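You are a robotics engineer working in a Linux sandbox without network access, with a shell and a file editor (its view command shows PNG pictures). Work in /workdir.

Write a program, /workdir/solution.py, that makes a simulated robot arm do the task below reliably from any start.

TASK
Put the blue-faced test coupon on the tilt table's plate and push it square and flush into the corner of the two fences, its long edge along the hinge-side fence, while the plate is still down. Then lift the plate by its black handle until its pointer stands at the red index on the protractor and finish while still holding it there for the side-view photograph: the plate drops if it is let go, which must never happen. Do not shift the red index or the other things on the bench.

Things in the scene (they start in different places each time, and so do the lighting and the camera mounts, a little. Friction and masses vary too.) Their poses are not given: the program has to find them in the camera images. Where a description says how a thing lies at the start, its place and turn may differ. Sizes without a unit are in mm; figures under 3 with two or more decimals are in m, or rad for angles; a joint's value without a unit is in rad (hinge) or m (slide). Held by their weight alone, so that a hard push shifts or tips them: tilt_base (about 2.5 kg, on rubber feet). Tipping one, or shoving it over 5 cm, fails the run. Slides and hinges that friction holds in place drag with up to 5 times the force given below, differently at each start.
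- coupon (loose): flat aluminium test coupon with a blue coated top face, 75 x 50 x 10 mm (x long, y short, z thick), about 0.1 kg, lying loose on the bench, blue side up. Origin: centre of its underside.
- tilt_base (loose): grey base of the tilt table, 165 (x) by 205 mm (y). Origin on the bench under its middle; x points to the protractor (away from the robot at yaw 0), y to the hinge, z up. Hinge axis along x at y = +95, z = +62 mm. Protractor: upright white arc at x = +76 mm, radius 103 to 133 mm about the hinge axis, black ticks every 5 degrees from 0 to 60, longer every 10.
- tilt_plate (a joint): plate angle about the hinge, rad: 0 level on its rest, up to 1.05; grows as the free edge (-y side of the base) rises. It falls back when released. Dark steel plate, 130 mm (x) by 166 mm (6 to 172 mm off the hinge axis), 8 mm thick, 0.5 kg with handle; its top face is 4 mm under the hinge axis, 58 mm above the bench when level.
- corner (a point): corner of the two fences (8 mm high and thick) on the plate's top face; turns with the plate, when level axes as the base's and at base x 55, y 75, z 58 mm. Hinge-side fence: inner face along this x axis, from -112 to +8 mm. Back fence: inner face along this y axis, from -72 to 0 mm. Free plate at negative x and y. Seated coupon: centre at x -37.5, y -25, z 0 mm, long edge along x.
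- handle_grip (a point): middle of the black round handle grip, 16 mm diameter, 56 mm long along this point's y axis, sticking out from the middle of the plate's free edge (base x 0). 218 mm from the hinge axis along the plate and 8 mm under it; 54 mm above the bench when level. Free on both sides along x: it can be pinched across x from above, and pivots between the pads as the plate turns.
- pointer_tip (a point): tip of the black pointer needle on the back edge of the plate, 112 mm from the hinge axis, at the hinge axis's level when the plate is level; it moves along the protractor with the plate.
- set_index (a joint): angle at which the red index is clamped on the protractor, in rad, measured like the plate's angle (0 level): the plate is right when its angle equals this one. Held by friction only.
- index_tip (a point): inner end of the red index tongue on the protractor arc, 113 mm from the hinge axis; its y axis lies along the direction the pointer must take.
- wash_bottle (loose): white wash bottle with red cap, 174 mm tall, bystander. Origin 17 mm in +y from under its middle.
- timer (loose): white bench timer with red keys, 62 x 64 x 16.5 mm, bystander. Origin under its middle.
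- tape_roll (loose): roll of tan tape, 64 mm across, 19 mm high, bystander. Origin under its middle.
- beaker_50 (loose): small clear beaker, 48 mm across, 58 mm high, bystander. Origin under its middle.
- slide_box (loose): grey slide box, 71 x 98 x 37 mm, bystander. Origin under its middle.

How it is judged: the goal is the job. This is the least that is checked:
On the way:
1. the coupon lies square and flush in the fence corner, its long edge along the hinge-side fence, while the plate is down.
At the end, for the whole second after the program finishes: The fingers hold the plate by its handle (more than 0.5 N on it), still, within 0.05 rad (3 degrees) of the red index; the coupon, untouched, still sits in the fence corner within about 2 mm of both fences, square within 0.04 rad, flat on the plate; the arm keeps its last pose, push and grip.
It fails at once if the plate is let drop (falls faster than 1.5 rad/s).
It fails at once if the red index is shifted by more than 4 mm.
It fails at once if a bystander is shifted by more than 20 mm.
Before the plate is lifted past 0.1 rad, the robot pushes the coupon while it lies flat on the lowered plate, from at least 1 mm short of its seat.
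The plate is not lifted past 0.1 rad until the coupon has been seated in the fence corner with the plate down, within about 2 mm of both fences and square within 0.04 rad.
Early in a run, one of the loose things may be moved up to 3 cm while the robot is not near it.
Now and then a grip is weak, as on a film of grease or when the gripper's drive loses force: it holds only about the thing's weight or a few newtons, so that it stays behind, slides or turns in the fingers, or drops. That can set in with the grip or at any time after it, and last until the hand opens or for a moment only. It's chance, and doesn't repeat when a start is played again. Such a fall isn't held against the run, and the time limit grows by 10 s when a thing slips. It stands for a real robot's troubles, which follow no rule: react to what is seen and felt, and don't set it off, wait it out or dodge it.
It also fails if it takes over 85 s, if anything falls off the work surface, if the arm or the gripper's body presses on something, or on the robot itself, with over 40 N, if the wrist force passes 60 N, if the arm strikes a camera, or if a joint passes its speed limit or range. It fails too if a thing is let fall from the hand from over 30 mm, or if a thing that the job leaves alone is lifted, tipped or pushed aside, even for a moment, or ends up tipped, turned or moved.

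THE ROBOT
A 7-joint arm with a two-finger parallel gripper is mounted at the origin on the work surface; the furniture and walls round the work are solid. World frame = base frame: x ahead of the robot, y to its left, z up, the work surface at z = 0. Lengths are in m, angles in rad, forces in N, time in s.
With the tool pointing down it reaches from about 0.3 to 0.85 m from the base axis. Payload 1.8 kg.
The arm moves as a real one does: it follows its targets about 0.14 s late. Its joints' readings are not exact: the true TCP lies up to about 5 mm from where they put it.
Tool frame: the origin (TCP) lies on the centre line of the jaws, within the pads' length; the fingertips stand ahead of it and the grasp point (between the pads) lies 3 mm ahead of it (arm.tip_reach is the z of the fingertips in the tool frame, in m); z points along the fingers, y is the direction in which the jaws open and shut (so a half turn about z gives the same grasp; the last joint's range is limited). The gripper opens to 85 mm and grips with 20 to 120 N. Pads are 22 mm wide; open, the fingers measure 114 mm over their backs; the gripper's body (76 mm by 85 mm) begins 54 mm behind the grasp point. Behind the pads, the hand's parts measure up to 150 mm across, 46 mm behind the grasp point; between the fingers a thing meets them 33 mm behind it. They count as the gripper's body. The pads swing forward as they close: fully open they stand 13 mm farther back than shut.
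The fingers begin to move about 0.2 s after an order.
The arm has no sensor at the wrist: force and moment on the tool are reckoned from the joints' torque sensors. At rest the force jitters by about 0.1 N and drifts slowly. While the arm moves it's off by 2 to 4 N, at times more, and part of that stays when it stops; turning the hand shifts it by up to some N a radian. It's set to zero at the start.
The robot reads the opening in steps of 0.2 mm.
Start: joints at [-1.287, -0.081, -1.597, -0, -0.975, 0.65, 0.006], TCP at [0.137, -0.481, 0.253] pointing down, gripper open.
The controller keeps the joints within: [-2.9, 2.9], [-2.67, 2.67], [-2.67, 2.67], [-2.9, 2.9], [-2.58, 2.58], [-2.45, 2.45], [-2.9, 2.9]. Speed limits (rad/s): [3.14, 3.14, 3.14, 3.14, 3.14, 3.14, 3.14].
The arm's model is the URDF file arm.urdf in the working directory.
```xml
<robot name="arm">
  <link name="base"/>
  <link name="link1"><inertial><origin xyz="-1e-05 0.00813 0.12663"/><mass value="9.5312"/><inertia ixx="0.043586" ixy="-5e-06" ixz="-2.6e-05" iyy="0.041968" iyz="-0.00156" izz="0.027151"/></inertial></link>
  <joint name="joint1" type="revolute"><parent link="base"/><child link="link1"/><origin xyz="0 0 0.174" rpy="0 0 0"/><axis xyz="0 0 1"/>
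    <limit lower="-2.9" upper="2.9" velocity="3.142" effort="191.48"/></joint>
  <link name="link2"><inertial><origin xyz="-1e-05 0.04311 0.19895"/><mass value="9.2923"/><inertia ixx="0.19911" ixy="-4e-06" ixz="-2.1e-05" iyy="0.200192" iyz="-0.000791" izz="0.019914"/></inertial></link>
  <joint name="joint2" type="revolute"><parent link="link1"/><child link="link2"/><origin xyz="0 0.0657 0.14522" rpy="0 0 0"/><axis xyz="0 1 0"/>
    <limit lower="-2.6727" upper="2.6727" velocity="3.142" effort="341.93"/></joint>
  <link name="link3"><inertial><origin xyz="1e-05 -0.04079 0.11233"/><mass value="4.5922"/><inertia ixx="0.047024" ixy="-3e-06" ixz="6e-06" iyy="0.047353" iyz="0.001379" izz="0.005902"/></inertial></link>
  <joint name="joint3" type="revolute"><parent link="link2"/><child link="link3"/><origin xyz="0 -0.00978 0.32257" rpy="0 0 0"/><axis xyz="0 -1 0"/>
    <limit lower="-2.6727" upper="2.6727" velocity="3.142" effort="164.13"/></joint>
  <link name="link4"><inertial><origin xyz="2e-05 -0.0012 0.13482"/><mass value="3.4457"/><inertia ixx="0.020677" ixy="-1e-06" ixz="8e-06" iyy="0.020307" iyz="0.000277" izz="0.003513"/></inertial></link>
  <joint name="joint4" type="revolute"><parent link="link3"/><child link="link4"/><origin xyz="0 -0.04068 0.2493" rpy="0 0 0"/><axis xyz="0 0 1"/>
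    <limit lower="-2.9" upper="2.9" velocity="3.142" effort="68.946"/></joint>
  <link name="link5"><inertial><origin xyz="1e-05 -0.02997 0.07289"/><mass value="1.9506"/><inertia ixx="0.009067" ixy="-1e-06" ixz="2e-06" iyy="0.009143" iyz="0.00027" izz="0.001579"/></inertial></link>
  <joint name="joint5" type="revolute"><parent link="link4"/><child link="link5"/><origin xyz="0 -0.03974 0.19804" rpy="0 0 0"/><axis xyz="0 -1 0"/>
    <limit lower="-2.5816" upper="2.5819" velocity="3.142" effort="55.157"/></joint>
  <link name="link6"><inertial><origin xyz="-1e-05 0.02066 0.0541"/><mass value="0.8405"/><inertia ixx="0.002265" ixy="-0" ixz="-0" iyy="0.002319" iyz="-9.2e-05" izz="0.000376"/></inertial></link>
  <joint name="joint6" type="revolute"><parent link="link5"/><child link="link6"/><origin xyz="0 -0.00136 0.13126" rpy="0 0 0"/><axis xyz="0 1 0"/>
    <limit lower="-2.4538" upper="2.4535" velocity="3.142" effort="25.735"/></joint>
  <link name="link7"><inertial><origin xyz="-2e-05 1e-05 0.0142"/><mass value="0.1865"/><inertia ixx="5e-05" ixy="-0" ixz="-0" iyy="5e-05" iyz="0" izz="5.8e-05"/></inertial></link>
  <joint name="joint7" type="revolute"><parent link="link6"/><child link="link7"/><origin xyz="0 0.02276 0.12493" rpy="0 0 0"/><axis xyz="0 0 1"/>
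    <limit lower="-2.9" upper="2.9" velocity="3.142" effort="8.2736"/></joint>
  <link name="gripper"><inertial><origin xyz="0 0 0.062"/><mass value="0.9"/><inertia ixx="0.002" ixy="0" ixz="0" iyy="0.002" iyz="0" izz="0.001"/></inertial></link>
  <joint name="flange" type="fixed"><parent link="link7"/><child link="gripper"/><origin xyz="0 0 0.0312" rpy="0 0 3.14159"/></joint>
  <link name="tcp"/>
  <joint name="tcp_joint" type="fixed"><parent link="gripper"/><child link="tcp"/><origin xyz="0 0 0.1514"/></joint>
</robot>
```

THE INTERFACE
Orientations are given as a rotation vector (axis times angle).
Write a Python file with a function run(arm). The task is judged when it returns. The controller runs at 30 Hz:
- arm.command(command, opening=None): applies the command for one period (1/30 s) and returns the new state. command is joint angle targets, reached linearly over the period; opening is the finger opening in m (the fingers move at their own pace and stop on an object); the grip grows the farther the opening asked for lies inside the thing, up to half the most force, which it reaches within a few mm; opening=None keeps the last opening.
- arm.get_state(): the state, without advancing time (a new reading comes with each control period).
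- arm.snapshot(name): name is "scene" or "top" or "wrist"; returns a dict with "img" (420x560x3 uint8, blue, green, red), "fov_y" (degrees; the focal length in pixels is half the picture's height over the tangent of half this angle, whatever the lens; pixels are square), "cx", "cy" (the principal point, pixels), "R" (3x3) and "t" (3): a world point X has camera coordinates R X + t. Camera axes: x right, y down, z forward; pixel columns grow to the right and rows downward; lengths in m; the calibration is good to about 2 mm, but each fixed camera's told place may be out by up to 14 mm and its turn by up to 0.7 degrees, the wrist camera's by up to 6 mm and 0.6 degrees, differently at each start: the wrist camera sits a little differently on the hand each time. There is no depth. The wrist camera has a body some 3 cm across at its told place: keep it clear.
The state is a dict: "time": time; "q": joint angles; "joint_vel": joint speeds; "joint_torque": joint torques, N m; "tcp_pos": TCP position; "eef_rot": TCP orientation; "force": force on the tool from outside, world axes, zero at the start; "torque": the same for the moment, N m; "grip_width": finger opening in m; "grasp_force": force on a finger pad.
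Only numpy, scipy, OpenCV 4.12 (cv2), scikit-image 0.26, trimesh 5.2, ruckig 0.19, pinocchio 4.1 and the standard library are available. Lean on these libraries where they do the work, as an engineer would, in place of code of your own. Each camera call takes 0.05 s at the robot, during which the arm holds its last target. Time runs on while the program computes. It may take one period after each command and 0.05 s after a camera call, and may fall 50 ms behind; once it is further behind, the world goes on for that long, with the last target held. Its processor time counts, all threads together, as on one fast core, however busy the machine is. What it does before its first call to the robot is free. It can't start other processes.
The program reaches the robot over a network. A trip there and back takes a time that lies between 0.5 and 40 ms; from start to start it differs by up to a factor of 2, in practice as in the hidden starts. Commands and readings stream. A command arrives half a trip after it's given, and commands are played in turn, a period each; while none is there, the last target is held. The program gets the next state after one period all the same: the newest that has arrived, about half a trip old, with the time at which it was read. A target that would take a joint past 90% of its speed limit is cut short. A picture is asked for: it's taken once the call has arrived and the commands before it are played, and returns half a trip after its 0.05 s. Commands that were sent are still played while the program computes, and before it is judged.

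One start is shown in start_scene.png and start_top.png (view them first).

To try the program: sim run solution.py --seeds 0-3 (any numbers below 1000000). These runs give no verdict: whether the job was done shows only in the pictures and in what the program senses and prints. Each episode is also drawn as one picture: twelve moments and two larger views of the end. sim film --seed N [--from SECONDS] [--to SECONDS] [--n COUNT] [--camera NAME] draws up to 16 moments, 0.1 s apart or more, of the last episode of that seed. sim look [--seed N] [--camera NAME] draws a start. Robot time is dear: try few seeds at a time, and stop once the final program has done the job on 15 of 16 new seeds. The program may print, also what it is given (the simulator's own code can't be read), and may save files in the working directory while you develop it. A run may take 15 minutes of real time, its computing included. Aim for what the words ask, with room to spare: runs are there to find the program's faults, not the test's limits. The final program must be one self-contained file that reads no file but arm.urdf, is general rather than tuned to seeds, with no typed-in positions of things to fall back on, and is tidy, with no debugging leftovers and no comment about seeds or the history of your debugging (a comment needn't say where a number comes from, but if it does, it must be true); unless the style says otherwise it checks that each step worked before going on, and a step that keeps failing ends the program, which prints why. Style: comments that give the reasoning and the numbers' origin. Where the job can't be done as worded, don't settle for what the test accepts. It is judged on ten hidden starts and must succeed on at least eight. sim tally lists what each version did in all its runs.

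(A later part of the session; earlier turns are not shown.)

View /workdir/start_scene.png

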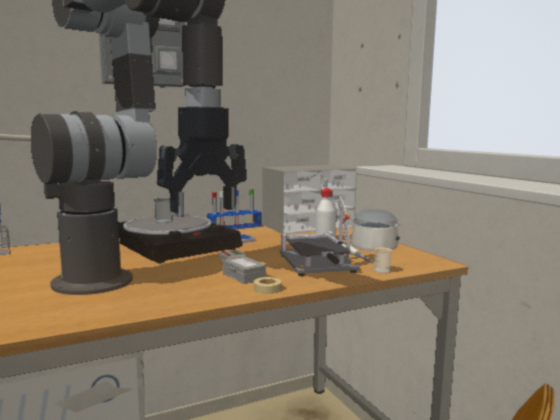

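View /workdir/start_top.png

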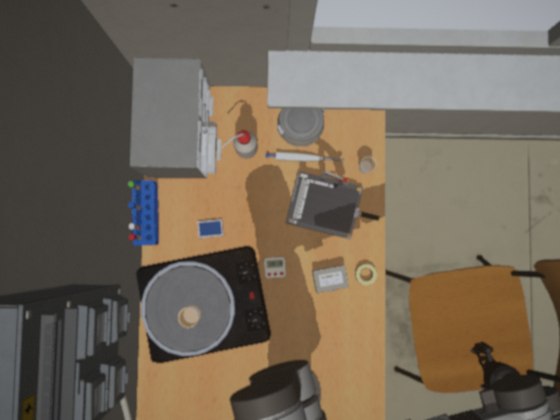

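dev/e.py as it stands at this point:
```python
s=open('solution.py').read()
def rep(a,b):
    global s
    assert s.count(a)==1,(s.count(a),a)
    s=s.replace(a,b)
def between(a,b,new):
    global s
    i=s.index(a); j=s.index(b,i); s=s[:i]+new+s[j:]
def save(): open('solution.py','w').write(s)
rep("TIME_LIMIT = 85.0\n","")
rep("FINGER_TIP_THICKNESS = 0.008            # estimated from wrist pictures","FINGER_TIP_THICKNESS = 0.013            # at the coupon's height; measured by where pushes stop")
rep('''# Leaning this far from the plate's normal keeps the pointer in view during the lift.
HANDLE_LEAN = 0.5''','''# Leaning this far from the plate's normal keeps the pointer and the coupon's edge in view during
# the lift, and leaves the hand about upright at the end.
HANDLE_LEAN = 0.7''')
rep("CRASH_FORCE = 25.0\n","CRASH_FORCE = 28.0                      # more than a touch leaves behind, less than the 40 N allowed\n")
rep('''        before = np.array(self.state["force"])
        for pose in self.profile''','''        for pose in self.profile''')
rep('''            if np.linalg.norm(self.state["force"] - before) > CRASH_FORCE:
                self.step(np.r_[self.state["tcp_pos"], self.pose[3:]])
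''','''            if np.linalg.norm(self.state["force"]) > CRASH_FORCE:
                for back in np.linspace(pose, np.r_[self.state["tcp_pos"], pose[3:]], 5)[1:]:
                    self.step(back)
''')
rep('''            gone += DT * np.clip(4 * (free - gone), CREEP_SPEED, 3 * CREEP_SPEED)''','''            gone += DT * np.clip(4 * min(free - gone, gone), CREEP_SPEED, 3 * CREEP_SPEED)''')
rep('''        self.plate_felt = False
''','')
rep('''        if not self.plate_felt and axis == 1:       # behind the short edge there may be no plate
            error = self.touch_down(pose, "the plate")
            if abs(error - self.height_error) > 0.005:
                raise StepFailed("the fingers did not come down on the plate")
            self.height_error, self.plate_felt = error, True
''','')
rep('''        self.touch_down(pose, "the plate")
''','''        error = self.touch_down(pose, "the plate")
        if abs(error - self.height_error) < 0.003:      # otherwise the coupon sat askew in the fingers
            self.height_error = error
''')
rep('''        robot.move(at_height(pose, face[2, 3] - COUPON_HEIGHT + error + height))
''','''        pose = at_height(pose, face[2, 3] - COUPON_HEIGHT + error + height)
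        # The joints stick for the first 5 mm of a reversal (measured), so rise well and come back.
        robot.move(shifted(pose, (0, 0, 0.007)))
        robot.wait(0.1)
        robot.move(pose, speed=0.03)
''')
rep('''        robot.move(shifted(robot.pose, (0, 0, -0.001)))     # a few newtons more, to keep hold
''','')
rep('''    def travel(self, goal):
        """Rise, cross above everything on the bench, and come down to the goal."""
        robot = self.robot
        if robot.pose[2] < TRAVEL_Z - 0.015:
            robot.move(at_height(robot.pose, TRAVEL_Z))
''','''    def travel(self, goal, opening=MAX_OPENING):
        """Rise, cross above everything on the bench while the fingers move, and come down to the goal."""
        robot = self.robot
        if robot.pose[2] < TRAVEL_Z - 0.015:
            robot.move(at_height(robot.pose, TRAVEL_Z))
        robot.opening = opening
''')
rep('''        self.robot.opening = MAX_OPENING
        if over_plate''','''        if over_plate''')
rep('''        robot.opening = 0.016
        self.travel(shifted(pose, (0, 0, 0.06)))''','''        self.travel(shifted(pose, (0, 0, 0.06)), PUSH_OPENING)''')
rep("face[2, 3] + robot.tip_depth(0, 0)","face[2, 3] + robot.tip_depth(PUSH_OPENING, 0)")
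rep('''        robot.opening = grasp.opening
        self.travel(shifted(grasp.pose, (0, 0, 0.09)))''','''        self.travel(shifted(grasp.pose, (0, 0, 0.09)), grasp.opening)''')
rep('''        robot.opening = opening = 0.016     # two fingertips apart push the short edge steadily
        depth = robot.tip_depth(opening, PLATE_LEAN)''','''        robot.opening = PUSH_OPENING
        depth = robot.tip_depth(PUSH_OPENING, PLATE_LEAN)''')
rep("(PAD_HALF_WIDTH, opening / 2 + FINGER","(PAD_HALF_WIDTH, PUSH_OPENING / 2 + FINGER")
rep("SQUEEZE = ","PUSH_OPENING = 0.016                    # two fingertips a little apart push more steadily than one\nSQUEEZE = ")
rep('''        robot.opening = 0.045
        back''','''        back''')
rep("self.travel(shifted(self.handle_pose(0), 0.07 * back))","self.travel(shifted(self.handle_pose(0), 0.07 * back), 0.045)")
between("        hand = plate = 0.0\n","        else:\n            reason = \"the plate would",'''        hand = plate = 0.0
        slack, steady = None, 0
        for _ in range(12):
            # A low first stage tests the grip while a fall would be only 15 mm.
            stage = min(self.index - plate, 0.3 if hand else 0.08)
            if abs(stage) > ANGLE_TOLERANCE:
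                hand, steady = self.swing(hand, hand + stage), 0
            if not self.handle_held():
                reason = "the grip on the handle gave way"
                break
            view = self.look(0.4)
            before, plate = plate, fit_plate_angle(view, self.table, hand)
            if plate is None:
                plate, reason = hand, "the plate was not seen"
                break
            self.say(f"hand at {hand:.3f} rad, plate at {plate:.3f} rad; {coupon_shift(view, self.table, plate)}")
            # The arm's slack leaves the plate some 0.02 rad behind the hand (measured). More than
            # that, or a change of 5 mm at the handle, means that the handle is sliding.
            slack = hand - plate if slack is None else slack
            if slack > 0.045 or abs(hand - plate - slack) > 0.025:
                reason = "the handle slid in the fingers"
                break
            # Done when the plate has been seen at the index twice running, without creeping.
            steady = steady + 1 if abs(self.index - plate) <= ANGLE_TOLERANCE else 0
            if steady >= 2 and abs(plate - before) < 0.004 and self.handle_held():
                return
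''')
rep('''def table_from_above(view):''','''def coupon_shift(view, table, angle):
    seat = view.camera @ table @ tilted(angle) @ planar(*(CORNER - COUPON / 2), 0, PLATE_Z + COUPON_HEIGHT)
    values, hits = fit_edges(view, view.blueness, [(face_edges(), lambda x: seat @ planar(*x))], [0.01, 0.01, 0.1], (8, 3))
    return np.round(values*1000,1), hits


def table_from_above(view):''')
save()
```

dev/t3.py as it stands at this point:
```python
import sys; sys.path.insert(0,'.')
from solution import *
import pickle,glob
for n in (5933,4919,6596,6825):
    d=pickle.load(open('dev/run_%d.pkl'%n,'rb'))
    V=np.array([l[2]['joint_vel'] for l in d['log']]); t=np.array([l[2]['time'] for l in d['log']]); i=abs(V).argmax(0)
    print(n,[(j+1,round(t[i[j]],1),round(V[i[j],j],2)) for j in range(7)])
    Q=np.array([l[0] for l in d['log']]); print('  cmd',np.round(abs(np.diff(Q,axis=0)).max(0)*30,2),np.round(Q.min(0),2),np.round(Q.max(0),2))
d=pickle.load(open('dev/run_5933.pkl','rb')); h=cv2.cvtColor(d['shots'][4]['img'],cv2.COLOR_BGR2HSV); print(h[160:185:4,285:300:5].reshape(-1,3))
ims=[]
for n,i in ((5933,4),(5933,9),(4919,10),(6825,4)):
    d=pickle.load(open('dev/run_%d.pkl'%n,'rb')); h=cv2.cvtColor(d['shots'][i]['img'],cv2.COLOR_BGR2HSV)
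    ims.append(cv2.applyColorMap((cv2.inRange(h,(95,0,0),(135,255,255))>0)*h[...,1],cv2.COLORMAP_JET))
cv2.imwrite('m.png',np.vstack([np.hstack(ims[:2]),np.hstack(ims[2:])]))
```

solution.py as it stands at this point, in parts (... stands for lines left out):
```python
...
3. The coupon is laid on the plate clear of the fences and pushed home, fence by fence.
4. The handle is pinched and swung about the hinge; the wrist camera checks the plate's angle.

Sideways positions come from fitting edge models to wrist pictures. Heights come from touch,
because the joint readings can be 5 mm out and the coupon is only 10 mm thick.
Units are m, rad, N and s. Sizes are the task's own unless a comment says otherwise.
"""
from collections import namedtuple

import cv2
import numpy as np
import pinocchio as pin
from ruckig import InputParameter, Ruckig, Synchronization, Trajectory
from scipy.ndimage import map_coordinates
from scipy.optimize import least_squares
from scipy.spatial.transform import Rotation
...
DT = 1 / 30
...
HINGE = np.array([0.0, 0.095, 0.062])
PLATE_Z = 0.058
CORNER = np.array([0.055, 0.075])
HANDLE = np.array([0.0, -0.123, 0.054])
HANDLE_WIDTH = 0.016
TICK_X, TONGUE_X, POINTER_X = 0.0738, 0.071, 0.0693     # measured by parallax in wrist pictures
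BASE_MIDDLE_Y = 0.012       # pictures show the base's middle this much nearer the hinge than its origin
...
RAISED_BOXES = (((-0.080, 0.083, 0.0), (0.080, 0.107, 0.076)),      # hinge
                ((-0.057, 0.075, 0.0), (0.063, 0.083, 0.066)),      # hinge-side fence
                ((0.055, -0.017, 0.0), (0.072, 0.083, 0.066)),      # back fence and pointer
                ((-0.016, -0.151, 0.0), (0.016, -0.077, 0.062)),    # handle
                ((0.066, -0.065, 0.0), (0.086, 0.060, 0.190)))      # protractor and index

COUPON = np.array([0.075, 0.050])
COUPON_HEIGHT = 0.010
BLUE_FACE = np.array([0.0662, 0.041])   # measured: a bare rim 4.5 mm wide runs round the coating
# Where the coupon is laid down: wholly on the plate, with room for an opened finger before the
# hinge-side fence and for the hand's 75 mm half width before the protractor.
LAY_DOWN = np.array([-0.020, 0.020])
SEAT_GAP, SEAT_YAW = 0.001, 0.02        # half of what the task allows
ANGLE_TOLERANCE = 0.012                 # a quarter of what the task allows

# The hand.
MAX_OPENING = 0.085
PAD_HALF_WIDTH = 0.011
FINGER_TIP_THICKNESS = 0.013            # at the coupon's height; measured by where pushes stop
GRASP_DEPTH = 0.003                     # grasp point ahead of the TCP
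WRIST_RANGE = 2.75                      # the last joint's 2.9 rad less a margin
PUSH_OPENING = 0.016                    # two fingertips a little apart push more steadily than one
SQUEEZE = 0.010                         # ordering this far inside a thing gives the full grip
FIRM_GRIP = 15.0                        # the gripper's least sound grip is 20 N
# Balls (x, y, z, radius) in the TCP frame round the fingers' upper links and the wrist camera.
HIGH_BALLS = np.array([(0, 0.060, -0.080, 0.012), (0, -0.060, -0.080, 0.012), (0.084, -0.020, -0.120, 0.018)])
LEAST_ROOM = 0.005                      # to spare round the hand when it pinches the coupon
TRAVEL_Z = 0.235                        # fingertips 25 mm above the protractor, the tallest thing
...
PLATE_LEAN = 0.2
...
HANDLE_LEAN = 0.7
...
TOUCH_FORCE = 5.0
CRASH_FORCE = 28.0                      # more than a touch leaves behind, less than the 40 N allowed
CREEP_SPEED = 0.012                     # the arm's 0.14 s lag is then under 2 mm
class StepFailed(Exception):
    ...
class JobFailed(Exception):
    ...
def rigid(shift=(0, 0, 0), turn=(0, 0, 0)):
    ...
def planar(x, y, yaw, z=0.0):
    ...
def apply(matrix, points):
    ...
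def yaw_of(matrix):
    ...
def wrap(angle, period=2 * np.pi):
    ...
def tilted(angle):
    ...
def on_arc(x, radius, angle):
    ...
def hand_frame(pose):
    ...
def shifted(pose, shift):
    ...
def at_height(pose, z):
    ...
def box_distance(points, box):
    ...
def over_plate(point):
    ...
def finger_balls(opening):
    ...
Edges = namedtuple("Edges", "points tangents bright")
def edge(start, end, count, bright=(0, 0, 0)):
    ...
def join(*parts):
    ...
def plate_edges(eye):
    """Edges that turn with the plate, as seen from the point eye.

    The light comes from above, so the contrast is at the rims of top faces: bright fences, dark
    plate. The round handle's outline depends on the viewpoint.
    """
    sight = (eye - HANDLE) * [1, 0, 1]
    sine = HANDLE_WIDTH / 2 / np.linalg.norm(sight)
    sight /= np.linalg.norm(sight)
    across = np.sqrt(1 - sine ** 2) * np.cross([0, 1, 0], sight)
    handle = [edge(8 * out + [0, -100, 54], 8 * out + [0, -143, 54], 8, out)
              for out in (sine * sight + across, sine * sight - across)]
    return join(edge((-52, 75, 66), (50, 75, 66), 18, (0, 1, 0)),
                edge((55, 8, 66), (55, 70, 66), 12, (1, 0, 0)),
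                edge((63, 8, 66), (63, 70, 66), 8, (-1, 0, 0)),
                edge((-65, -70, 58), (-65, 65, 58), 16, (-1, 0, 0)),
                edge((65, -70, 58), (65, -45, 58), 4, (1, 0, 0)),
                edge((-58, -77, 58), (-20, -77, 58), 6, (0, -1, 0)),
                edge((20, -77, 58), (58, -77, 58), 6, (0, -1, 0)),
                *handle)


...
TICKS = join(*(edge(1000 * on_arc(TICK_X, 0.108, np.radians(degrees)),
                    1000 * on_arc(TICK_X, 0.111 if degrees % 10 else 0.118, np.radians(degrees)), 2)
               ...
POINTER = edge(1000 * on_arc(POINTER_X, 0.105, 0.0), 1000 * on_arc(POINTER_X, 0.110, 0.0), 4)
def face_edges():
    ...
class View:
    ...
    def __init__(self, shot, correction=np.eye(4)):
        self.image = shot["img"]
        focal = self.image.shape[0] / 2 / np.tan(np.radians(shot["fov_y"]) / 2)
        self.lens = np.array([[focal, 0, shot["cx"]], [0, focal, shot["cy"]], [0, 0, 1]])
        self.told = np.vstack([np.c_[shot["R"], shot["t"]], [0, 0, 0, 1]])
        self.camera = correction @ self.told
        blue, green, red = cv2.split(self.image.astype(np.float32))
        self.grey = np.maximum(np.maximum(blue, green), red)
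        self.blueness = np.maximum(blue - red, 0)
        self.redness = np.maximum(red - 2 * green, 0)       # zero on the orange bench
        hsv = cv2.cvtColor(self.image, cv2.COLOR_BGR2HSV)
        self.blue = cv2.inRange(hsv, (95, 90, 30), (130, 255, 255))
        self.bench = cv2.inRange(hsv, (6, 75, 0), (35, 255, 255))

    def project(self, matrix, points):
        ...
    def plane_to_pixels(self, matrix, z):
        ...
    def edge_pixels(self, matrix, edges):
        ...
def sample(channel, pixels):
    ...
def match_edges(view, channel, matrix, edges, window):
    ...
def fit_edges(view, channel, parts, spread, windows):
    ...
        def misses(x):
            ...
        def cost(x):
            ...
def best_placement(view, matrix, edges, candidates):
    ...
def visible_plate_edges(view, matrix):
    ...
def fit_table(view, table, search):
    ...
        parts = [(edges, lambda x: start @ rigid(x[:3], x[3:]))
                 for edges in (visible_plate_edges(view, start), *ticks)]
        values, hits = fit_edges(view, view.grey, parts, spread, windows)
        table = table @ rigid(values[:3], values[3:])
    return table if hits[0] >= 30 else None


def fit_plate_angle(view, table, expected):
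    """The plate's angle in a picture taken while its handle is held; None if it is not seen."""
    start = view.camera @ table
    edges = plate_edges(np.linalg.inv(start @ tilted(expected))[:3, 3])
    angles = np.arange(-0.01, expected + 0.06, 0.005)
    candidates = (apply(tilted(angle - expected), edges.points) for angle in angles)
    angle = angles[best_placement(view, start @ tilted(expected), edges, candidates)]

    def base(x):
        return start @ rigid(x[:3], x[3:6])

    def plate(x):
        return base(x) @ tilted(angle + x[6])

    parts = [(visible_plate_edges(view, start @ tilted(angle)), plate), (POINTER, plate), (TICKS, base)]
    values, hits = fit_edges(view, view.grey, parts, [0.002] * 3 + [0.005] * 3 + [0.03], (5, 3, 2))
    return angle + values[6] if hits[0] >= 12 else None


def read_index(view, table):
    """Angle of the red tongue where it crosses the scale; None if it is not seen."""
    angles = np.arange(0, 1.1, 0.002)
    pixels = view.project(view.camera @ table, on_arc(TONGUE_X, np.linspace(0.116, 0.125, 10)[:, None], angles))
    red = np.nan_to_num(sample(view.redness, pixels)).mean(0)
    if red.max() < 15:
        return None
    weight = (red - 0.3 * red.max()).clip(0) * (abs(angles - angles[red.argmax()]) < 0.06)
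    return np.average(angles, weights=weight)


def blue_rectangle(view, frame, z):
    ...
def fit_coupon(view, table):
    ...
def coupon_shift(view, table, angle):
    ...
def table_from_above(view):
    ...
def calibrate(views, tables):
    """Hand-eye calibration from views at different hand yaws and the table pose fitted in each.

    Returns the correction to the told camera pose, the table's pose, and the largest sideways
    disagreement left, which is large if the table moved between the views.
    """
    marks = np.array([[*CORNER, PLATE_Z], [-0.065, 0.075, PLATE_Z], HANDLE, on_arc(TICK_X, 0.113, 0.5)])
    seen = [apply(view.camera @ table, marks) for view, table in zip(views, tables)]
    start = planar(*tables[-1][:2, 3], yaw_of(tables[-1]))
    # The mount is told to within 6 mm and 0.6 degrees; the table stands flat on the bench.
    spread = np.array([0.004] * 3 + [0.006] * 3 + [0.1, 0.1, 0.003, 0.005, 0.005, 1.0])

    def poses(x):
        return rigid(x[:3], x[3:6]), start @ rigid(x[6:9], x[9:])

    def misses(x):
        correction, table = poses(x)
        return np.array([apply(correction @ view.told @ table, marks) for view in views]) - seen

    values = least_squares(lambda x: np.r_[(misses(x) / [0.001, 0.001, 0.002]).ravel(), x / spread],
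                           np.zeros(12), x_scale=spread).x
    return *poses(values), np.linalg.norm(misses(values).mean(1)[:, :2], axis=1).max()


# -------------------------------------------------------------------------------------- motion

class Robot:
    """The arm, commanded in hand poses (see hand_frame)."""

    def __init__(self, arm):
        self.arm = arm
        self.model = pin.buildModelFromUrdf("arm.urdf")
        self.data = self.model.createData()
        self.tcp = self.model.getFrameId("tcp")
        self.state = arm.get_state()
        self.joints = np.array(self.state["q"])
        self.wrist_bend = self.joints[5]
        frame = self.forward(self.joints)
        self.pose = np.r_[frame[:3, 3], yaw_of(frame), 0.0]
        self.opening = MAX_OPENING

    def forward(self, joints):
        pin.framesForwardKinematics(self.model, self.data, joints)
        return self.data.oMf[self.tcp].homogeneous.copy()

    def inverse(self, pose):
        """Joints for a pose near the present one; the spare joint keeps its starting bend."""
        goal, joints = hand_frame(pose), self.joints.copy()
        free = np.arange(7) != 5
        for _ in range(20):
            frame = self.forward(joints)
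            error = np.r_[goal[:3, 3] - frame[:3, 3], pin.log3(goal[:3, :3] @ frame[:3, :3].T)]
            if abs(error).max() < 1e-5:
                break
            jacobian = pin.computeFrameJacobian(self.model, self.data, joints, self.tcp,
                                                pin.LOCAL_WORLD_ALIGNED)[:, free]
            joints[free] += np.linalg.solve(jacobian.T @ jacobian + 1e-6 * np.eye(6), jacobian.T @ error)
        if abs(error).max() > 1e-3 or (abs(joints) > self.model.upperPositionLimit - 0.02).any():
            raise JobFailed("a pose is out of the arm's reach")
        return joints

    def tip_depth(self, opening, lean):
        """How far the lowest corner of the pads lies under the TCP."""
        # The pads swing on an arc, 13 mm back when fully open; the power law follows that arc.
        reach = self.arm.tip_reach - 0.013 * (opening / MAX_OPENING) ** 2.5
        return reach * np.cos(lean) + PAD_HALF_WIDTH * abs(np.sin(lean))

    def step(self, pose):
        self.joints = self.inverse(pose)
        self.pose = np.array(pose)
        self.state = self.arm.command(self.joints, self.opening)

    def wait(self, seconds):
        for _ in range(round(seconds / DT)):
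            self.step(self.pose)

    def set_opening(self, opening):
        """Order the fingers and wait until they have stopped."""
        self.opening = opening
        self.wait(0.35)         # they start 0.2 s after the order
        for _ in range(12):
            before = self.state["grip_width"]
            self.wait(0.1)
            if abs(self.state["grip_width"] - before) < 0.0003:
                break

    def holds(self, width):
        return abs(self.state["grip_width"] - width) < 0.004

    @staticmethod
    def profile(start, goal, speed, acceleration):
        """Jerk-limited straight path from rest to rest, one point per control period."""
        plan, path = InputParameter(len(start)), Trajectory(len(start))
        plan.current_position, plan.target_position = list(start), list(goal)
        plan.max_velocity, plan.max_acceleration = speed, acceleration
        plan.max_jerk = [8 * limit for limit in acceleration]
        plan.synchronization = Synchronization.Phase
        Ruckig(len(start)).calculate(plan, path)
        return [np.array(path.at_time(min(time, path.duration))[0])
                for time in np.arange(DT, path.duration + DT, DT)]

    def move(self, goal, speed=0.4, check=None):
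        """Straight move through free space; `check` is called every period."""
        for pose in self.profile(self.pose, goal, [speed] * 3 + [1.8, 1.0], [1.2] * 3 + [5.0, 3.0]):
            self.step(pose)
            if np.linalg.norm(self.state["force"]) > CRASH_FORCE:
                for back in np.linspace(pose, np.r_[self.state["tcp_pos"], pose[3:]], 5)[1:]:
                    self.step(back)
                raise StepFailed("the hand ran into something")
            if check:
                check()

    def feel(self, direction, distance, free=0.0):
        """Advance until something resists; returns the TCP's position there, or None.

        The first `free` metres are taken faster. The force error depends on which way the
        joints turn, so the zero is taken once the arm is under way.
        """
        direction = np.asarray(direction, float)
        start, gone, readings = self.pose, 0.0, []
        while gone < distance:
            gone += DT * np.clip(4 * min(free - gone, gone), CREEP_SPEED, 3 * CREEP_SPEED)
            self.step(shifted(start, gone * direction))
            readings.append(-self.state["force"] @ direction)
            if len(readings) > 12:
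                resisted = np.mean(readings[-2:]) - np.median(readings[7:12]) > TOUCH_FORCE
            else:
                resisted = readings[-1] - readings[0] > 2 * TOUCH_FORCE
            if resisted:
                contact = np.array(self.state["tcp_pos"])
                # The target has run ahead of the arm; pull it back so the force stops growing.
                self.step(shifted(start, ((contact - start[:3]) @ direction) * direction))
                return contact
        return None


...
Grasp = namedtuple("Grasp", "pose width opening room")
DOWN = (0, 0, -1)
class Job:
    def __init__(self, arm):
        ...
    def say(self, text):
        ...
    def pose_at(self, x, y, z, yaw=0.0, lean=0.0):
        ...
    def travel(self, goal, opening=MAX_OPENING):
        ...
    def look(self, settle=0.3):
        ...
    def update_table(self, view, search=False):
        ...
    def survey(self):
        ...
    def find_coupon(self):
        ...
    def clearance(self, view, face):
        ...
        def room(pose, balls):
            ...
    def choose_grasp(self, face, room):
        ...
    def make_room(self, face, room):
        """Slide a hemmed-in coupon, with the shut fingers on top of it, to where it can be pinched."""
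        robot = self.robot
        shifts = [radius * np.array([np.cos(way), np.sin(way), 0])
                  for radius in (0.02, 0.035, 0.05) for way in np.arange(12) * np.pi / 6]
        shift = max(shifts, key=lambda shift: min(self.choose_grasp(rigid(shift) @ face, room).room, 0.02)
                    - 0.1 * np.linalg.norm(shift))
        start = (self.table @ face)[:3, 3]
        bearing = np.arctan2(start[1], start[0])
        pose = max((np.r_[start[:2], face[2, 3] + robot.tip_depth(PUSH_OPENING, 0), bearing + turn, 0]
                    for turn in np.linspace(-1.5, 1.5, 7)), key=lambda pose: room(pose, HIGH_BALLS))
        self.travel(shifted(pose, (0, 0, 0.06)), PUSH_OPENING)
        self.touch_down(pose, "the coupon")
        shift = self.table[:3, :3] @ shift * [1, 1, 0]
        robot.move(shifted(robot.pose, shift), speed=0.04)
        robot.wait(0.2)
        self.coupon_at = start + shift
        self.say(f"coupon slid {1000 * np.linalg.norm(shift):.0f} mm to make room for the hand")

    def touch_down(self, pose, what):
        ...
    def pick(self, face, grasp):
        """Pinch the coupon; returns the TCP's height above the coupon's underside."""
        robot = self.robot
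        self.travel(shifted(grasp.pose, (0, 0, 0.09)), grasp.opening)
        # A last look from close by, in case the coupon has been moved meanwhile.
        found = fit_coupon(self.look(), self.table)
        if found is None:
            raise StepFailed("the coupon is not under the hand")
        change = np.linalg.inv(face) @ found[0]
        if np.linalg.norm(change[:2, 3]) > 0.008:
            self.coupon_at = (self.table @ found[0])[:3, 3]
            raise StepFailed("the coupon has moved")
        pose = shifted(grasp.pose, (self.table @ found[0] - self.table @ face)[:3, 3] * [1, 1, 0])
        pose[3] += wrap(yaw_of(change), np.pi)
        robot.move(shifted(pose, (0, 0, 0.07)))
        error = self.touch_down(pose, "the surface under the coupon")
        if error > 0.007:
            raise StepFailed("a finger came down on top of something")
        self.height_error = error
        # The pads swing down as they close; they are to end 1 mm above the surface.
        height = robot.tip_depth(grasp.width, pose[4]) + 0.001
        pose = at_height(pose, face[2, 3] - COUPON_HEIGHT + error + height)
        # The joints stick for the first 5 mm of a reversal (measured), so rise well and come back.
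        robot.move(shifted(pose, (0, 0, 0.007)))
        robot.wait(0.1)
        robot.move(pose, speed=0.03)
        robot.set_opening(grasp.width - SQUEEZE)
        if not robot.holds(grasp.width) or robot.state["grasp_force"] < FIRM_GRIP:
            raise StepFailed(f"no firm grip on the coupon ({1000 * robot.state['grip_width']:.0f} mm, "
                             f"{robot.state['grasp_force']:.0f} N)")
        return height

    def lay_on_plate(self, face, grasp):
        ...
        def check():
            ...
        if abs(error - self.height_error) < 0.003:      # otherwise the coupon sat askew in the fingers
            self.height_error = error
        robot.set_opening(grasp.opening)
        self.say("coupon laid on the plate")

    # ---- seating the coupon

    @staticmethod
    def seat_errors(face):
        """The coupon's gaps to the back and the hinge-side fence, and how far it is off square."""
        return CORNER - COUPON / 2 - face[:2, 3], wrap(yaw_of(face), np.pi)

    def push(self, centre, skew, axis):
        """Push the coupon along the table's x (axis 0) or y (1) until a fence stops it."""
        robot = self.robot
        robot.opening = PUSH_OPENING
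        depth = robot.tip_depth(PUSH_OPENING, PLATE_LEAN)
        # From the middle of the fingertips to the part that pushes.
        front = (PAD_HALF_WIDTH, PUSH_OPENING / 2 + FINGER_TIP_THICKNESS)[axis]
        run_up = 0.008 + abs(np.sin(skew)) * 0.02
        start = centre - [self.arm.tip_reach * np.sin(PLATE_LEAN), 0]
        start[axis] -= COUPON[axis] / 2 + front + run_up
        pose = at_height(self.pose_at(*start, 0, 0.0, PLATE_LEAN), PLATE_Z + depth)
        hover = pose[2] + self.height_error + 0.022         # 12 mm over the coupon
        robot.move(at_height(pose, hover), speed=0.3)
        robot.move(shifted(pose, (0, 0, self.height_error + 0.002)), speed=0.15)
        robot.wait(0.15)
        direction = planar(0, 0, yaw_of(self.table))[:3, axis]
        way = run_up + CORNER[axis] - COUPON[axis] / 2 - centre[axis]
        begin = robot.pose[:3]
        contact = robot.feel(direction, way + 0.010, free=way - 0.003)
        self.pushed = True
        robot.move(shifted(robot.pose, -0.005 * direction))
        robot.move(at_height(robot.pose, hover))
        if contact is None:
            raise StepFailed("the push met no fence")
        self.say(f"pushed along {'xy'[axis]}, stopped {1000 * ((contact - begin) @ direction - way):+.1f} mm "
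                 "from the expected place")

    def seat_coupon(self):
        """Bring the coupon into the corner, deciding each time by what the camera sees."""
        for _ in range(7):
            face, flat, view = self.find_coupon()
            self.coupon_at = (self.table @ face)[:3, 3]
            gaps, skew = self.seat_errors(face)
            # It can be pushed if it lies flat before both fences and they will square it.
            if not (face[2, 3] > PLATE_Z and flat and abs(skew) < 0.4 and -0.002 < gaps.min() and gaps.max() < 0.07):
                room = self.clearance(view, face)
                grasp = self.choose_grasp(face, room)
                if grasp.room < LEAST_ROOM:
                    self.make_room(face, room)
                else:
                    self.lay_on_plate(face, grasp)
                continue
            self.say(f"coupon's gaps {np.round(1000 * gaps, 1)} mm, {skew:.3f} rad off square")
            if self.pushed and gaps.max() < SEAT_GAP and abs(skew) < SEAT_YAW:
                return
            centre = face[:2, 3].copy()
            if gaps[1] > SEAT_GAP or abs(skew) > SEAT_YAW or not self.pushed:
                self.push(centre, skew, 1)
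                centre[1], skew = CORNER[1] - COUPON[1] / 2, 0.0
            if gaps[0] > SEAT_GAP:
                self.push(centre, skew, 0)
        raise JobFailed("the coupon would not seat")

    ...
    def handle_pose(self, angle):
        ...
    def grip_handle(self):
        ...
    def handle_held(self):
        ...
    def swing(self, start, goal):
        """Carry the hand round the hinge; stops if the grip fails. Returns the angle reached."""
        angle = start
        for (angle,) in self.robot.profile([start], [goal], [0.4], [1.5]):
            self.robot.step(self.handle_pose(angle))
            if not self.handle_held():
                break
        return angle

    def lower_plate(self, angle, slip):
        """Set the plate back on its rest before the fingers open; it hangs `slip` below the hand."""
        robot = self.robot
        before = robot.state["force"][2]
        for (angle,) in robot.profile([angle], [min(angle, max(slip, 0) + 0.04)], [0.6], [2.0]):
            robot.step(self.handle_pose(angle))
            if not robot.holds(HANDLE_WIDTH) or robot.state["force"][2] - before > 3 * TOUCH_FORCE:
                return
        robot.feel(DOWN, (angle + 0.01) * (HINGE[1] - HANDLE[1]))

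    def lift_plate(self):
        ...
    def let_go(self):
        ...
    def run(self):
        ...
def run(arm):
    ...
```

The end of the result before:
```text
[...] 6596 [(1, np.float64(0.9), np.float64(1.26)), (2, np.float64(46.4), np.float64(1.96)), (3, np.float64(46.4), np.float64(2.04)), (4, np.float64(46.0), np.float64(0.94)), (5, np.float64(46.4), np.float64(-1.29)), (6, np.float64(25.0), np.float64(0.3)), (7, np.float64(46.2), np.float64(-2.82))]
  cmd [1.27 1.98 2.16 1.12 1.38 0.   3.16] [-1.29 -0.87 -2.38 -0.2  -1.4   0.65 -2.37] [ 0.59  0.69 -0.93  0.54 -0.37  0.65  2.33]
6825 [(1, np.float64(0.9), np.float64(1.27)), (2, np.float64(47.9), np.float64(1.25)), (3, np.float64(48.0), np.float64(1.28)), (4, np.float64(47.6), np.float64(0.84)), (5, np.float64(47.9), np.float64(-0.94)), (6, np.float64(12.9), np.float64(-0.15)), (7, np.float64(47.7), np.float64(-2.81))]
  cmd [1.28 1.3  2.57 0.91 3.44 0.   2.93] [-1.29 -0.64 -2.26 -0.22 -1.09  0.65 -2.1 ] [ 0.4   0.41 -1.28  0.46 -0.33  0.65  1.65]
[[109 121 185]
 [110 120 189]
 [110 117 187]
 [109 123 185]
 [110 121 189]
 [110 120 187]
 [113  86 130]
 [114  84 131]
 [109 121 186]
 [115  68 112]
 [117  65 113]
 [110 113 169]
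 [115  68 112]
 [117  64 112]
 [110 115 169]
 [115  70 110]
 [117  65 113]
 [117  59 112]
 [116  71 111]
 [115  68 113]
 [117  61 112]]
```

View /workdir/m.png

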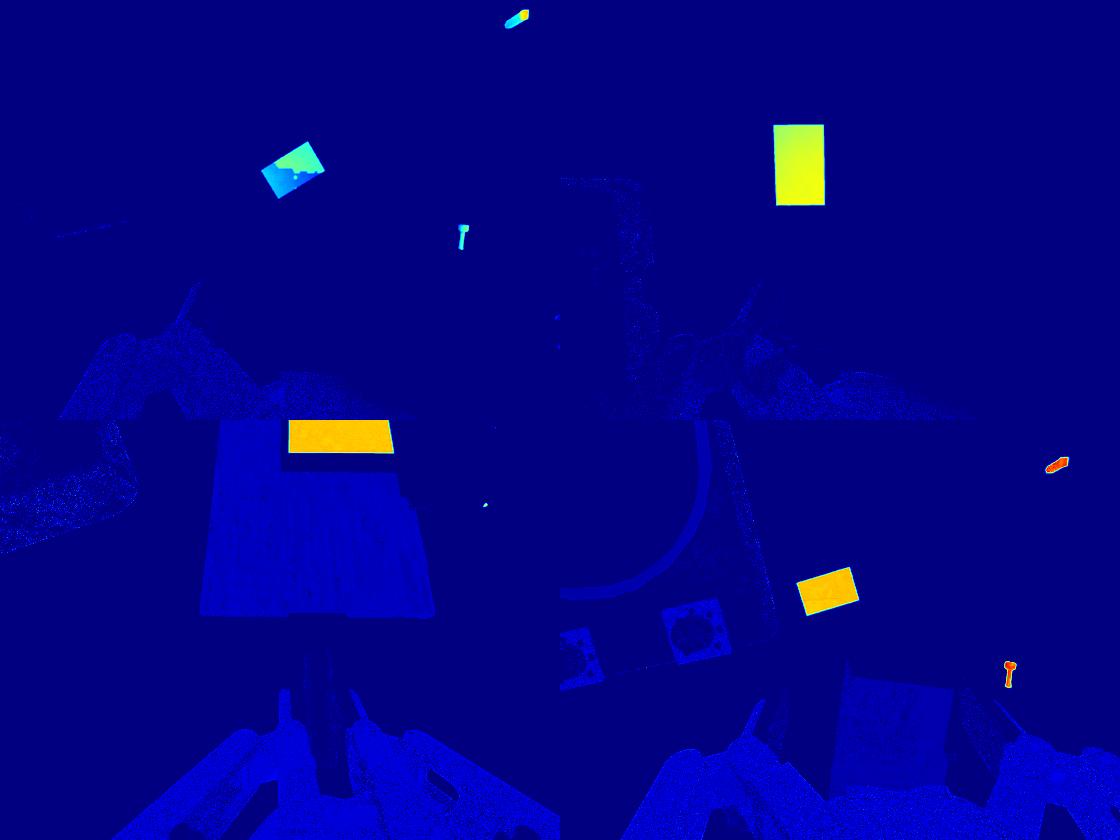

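```bash
cd /workdir; cat dev/ed.py - > dev/e.py <<'E'
rep("FINGER_TIP_THICKNESS = 0.013            # at the coupon's height; measured by where pushes stop\n","")
rep("PUSH_OPENING = 0.016                    # two fingertips a little apart push more steadily than one\n","")
rep('''        self.travel(shifted(pose, (0, 0, 0.06)), PUSH_OPENING)''','''        self.travel(shifted(pose, (0, 0, 0.06)), opening)''')
rep("robot.tip_depth(PUSH_OPENING, 0)","robot.tip_depth(opening, 0)")
rep('''        start = (self.table @ face)[:3, 3]
''','''        opening = 0.016     # two fingertips a little apart keep the coupon from turning
        start = (self.table @ face)[:3, 3]
''')
rep("with the shut fingers on top of it","with the fingertips on top of it")
rep("WRIST_RANGE = ","JOINT_SPEED = 2.2                       # 70% of the limit\nWRIST_RANGE = ")
rep('''        self.blue = cv2.inRange(hsv, (95, 90, 30), (130, 255, 255))
        self.bench = cv2.inRange(hsv, (6, 75, 0), (35, 255, 255))
''','''        # Measured saturations: the bluish plate up to 30, the coupon down to 60 under lens flare.
        self.blue = cv2.inRange(hsv, (95, 45, 0), (135, 255, 255)) & cv2.inRange(self.blueness, 12, 255)
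        # Flare also tints black things orange, but leaves them darker than the bench in shadow.
        self.bench = cv2.inRange(hsv, (6, 75, 0), (35, 255, 255))
        self.bench[self.grey < 0.33 * cv2.mean(self.grey, self.bench)[0]] = 0
''')
rep('''    plate. The round handle's outline depends on the viewpoint.
    """
''','''    plate. Where one of the plate's dark sides faces the eye, its outline is that side's lower
    edge; the round handle's outline depends on the viewpoint too.
    """
    near, far, free = np.where([eye[0] < -0.065, eye[0] > 0.065, eye[1] < -0.077], 50, 58)
''')
rep("edge((-65, -70, 58), (-65, 65, 58)","edge((-65, -70, near), (-65, 65, near)")
rep("edge((65, -70, 58), (65, -45, 58)","edge((65, -70, far), (65, -45, far)")
rep("edge((-58, -77, 58), (-20, -77, 58)","edge((-58, -77, free), (-20, -77, free)")
rep("edge((20, -77, 58), (58, -77, 58)","edge((20, -77, free), (58, -77, free)")
rep('''    def inverse(self, pose):
        """Joints for a pose near the present one; the spare joint keeps its starting bend."""
        goal, joints = hand_frame(pose), self.joints.copy()''','''    def inverse(self, pose, near):
        """Joints for a pose, near the given ones; the sixth joint is spare and keeps its bend."""
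        goal, joints = hand_frame(pose), near.copy()''')
rep("        self.wrist_bend = self.joints[5]\n","")
rep("self.joints = self.inverse(pose)","self.joints = self.inverse(pose, self.joints)")
between("    @staticmethod\n    def profile","            self.step(pose)\n            if np.linalg",'''    def move(self, goal, speed=0.4, check=None):
        """Straight move, slowed if a joint would be too fast; `check` is called every period."""
        limits = [speed] * 3 + [1.8, 1.0], [1.2] * 3 + [5.0, 3.0]
        path = profile(self.pose, goal, *limits)
        joints = np.array(list(accumulate(path, lambda near, pose: self.inverse(pose, near), initial=self.joints)))
        excess = abs(np.diff(joints, axis=0)).max(initial=0) / DT / JOINT_SPEED
        for pose in profile(self.pose, goal, *limits, stretch=max(excess, 1)):
''')
rep("class Robot:\n",'''def profile(start, goal, speed, acceleration, stretch=1.0):
    """Jerk-limited straight path from rest to rest, one point per control period."""
    plan, path = InputParameter(len(start)), Trajectory(len(start))
    plan.current_position, plan.target_position = list(start), list(goal)
    plan.max_velocity, plan.max_acceleration = speed, acceleration
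    plan.max_jerk = [8 * limit for limit in acceleration]
    plan.synchronization = Synchronization.Phase
    Ruckig(len(start)).calculate(plan, path)
    step = DT / stretch
    return [np.array(path.at_time(min(time, path.duration))[0])
            for time in np.arange(step, path.duration + step, step)]


class Robot:
''')
s=s.replace("self.robot.profile(","profile(").replace("robot.profile(","profile(")
rep("from collections import namedtuple\n","from collections import namedtuple\nfrom itertools import accumulate\n")
rep('''    def feel(self, direction, distance, free=0.0):
        """Advance until something resists; returns the TCP's position there, or None.

        The first `free` metres are taken faster. The force error depends on which way the
        joints turn, so the zero is taken once the arm is under way.
''','''    def feel(self, direction, distance):
        """Creep on until something resists; returns the TCP's position there, or None.

        The force error depends on which way the joints turn, so the zero is taken once the arm
        is under way, in the first 5 mm.
''')
rep("gone += DT * np.clip(4 * min(free - gone, gone), CREEP_SPEED, 3 * CREEP_SPEED)","gone += DT * CREEP_SPEED")
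between("        # The pads swing down as they close; they are","        robot.set_opening(grasp.width - SQUEEZE)",'''        # The pads swing down as they close. The joints stick for the first 5 mm of a reversal
        # (measured), so raising the target only eases the arm, and the pads lift it the rest.
        height = robot.tip_depth(grasp.width, pose[4])
        robot.move(at_height(pose, face[2, 3] - COUPON_HEIGHT + error + height + 0.0015))
''')
rep("LAY_DOWN = np.array([-0.020, 0.020])","LAY_DOWN = np.array([-0.016, 0.020])")
between("    def push(self, centre","    def seat_coupon(self)",'''    def push(self, face):
        """Push the coupon into the corner, one pad's front edge on each of its two free sides.

        The pads meet the middles of the sides, so that neither push turns the coupon. They herd
        it to just short of its seat, and then each pushes alone until its fence is felt.
        """
        robot = self.robot
        robot.opening = np.linalg.norm(COUPON) / 2
        heading = np.arctan2(*COUPON)
        offset = -COUPON / 4 - PAD_HALF_WIDTH * np.array([np.cos(heading), np.sin(heading)])
        z = PLATE_Z + 0.004 + robot.tip_depth(robot.opening, 0)     # the pads overlap it by 6 mm
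        short = 0.007       # covers the arm's error and the 5 mm in which the force is zeroed

        def behind(centre, skew):
            x, y, _ = apply(planar(*centre, skew), np.r_[offset - short, 0])
            return self.pose_at(x, y, z, heading + skew)

        start = behind(face[:2, 3], self.seat_errors(face)[1])
        robot.move(shifted(start, (0, 0, 0.02)), speed=0.3)
        robot.wait(0.1)
        robot.move(start, speed=0.06)
        robot.wait(0.15)
        before = robot.state["force"]

        def check():
            if np.linalg.norm(robot.state["force"] - before) > 3 * TOUCH_FORCE:
                raise StepFailed("the coupon stuck on its way to the corner")

        robot.move(behind(CORNER - COUPON / 2, 0.0), speed=0.04, check=check)
        self.pushed = True
        # The hinge-side fence comes last: it is the longer contact and squares the coupon best.
        for direction in planar(0, 0, yaw_of(self.table))[:3, :2].T:
            robot.wait(0.15)
            if robot.feel(direction, 2 * short + 0.002) is None:
                raise StepFailed("the push met no fence")
            robot.move(shifted(robot.pose, -0.005 * direction))
        robot.wait(0.15)
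        robot.move(shifted(robot.pose, (0, 0, 0.015)), speed=0.06)

''')
between("            centre = face[:2, 3].copy()","        raise JobFailed(\"the coupon would not seat\")","            self.push(face)\n")
between("def fit_plate_angle","def read_index",'''def fit_raised_plate(view, table, expected):
    """The plate's angle and camera-frame pose while its handle is held; None if it is not seen."""
    start = view.camera @ table
    edges = plate_edges(np.linalg.inv(start @ tilted(expected))[:3, 3])
    angles = np.arange(-0.01, expected + 0.06, 0.005)
    candidates = (apply(tilted(angle - expected), edges.points) for angle in angles)
    angle = angles[best_placement(view, start @ tilted(expected), edges, candidates)]

    def base(x):
        return start @ rigid(x[:3], x[3:6])

    def plate(x):
        return base(x) @ tilted(angle + x[6])

    parts = [(visible_plate_edges(view, start @ tilted(angle)), plate), (POINTER, plate), (TICKS, base)]
    values, hits = fit_edges(view, view.grey, parts, [0.002] * 3 + [0.005] * 3 + [0.03], (5, 3, 2))
    return (angle + values[6], plate(values), hits, np.round(values*1e3,1)) if hits[0] >= 12 else None


''')
rep("def coupon_shift(view, table, angle):\n    seat = view.camera @ table @ tilted(angle) @","def coupon_shift(view, plate):\n    seat = plate @")
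save()
E
python dev/e.py; cat > dev/t4.py <<'E'
import sys; sys.path.insert(0,'.')
from solution import *
import pickle
np.set_printoptions(suppress=True)
for n,H in ((4919,(.08,.38,.527,.508,.508,.508)),(6596,(.08,.38,.68,.68)),(6825,(.07,.37,.67,.7,.7))):
    d=pickle.load(open('dev/run_%d.pkl'%n,'rb')); S=d['shots'][-len(H)-1:]
    v=View(S[0],S[0]['corr']); T0=S[0]['table']; seen=fit_table(v,T0,False); ch=np.linalg.inv(T0)@seen; T=T0@planar(*apply(ch,(0,0,PLATE_Z))[:2],yaw_of(ch))
    print(n,d['index'],np.round(apply(ch,(0,0,PLATE_Z))*1e3,1),np.round(pin.log3(ch[:3,:3]),4),coupon_shift(v,v.camera@seen))
    for c,h in zip(S[1:],H):
        v=View(c,c['corr']); a,M,hits,x=fit_raised_plate(v,T,h); print(h,round(a,3),hits,x,coupon_shift(v,M),read_index(v,np.linalg.inv(v.camera)@M@tilted(-a)))
E
python dev/t4.py
```

```text
4919 0.4918538469660719 [ 0.1 -3.9 64.8] [-0.018   0.0058  0.0065] (array([ 2.5, -3.7,  3.2]), [38])
0.08 0.06 [30, 4, 5] [ 1.6 -1.1  0.9  1.6 -0.1 -8.  -5.1] (array([ 0.5,  4.3, -1.3]), [28]) 0.5022390330587229
0.38 0.344 [22, 4, 13] [ 0.6  2.1  0.5 -0.2 -3.7 -8.7 -5.6] (array([  0.9,   2.4, -10.4]), [26]) 0.4919147850908057
0.527 0.491 [26, 4, 14] [ 0.2  2.5 -0.  -0.7 -3.4 -6.5  1.2] (array([  1.1,   1.9, -11.2]), [26]) 0.49090137774060266
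0.508 0.492 [21, 4, 16] [ 0.2  2.1  0.3 -0.9 -3.1 -5.3  1.6] (array([  1.1,   2.2, -13.7]), [28]) 0.4902391372629003
0.508 0.478 [26, 4, 14] [ 0.3  1.6  0.8 -0.2 -4.5 -7.4 -2. ] (array([  1. ,   2.9, -10.5]), [26]) 0.4889512312572128
0.508 0.477 [24, 4, 14] [ 0.3  1.7  0.7 -0.3 -4.4 -7.2 -3.3] (array([  1. ,   2.9, -10.2]), [26]) 0.48895757081030744
6596 0.6596113018962888 [-1.  -2.7 62.9] [-0.0131  0.0084  0.0056] (array([ 1.7, -2.6,  7.7]), [46])
0.08 0.07 [38, 3, 12] [  2.3   3.   -0.   -0.1   0.6  -5.1 -45.5] (array([ 0.1, -0.1,  4.7]), [23]) None
0.38 0.356 [36, 4, 12] [ 1.9  0.1  0.9 -0.1 -1.9 -5.9 -9.2] (array([ 0.5,  2.8, -5.2]), [24]) 0.6619165557014874
0.68 0.653 [38, 4, 11] [  1.7   1.1   0.4  -0.7  -3.7  -6.1 -12.3] (array([ 0.4,  2.1, -4.9]), [22]) 0.6568916725337959
0.68 0.652 [37, 4, 12] [  1.7   1.1   0.4  -0.8  -3.7  -6.  -12.6] (array([ 0.4,  2.1, -4.3]), [22]) 0.6566517421290796
6825 0.6825062921542575 [-1.3 -1.8 62. ] [0.0009 0.0101 0.0045] (array([ 1. , -2.6, 10.9]), [24])
0.07 0.052 [34, 3, 9] [ 1.8 -0.9  0.1 -0.9 -0.8 -6.7 -8.4] (array([0., 0., 0.]), [0]) None
0.37 0.35 [38, 4, 11] [ 1.4  1.3 -1.2 -0.6 -2.4 -6.3 -5.1] (array([0., 0., 0.]), [0]) 0.6853225989202676
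0.67 0.653 [33, 4, 12] [  0.1   1.3  -2.   -0.7  -4.9  -8.5 -12.2] (array([0., 0., 0.]), [0]) 0.6855091251959052
0.7 0.685 [36, 4, 11] [ 0.2  1.2 -2.1 -0.6 -5.3 -8.4 -5.1] (array([0., 0., 0.]), [0]) 0.6849812262410181
0.7 0.685 [36, 4, 11] [ 0.2  1.2 -2.1 -0.6 -5.3 -8.4 -5.1] (array([0., 0., 0.]), [0]) 0.6849742402100519
```

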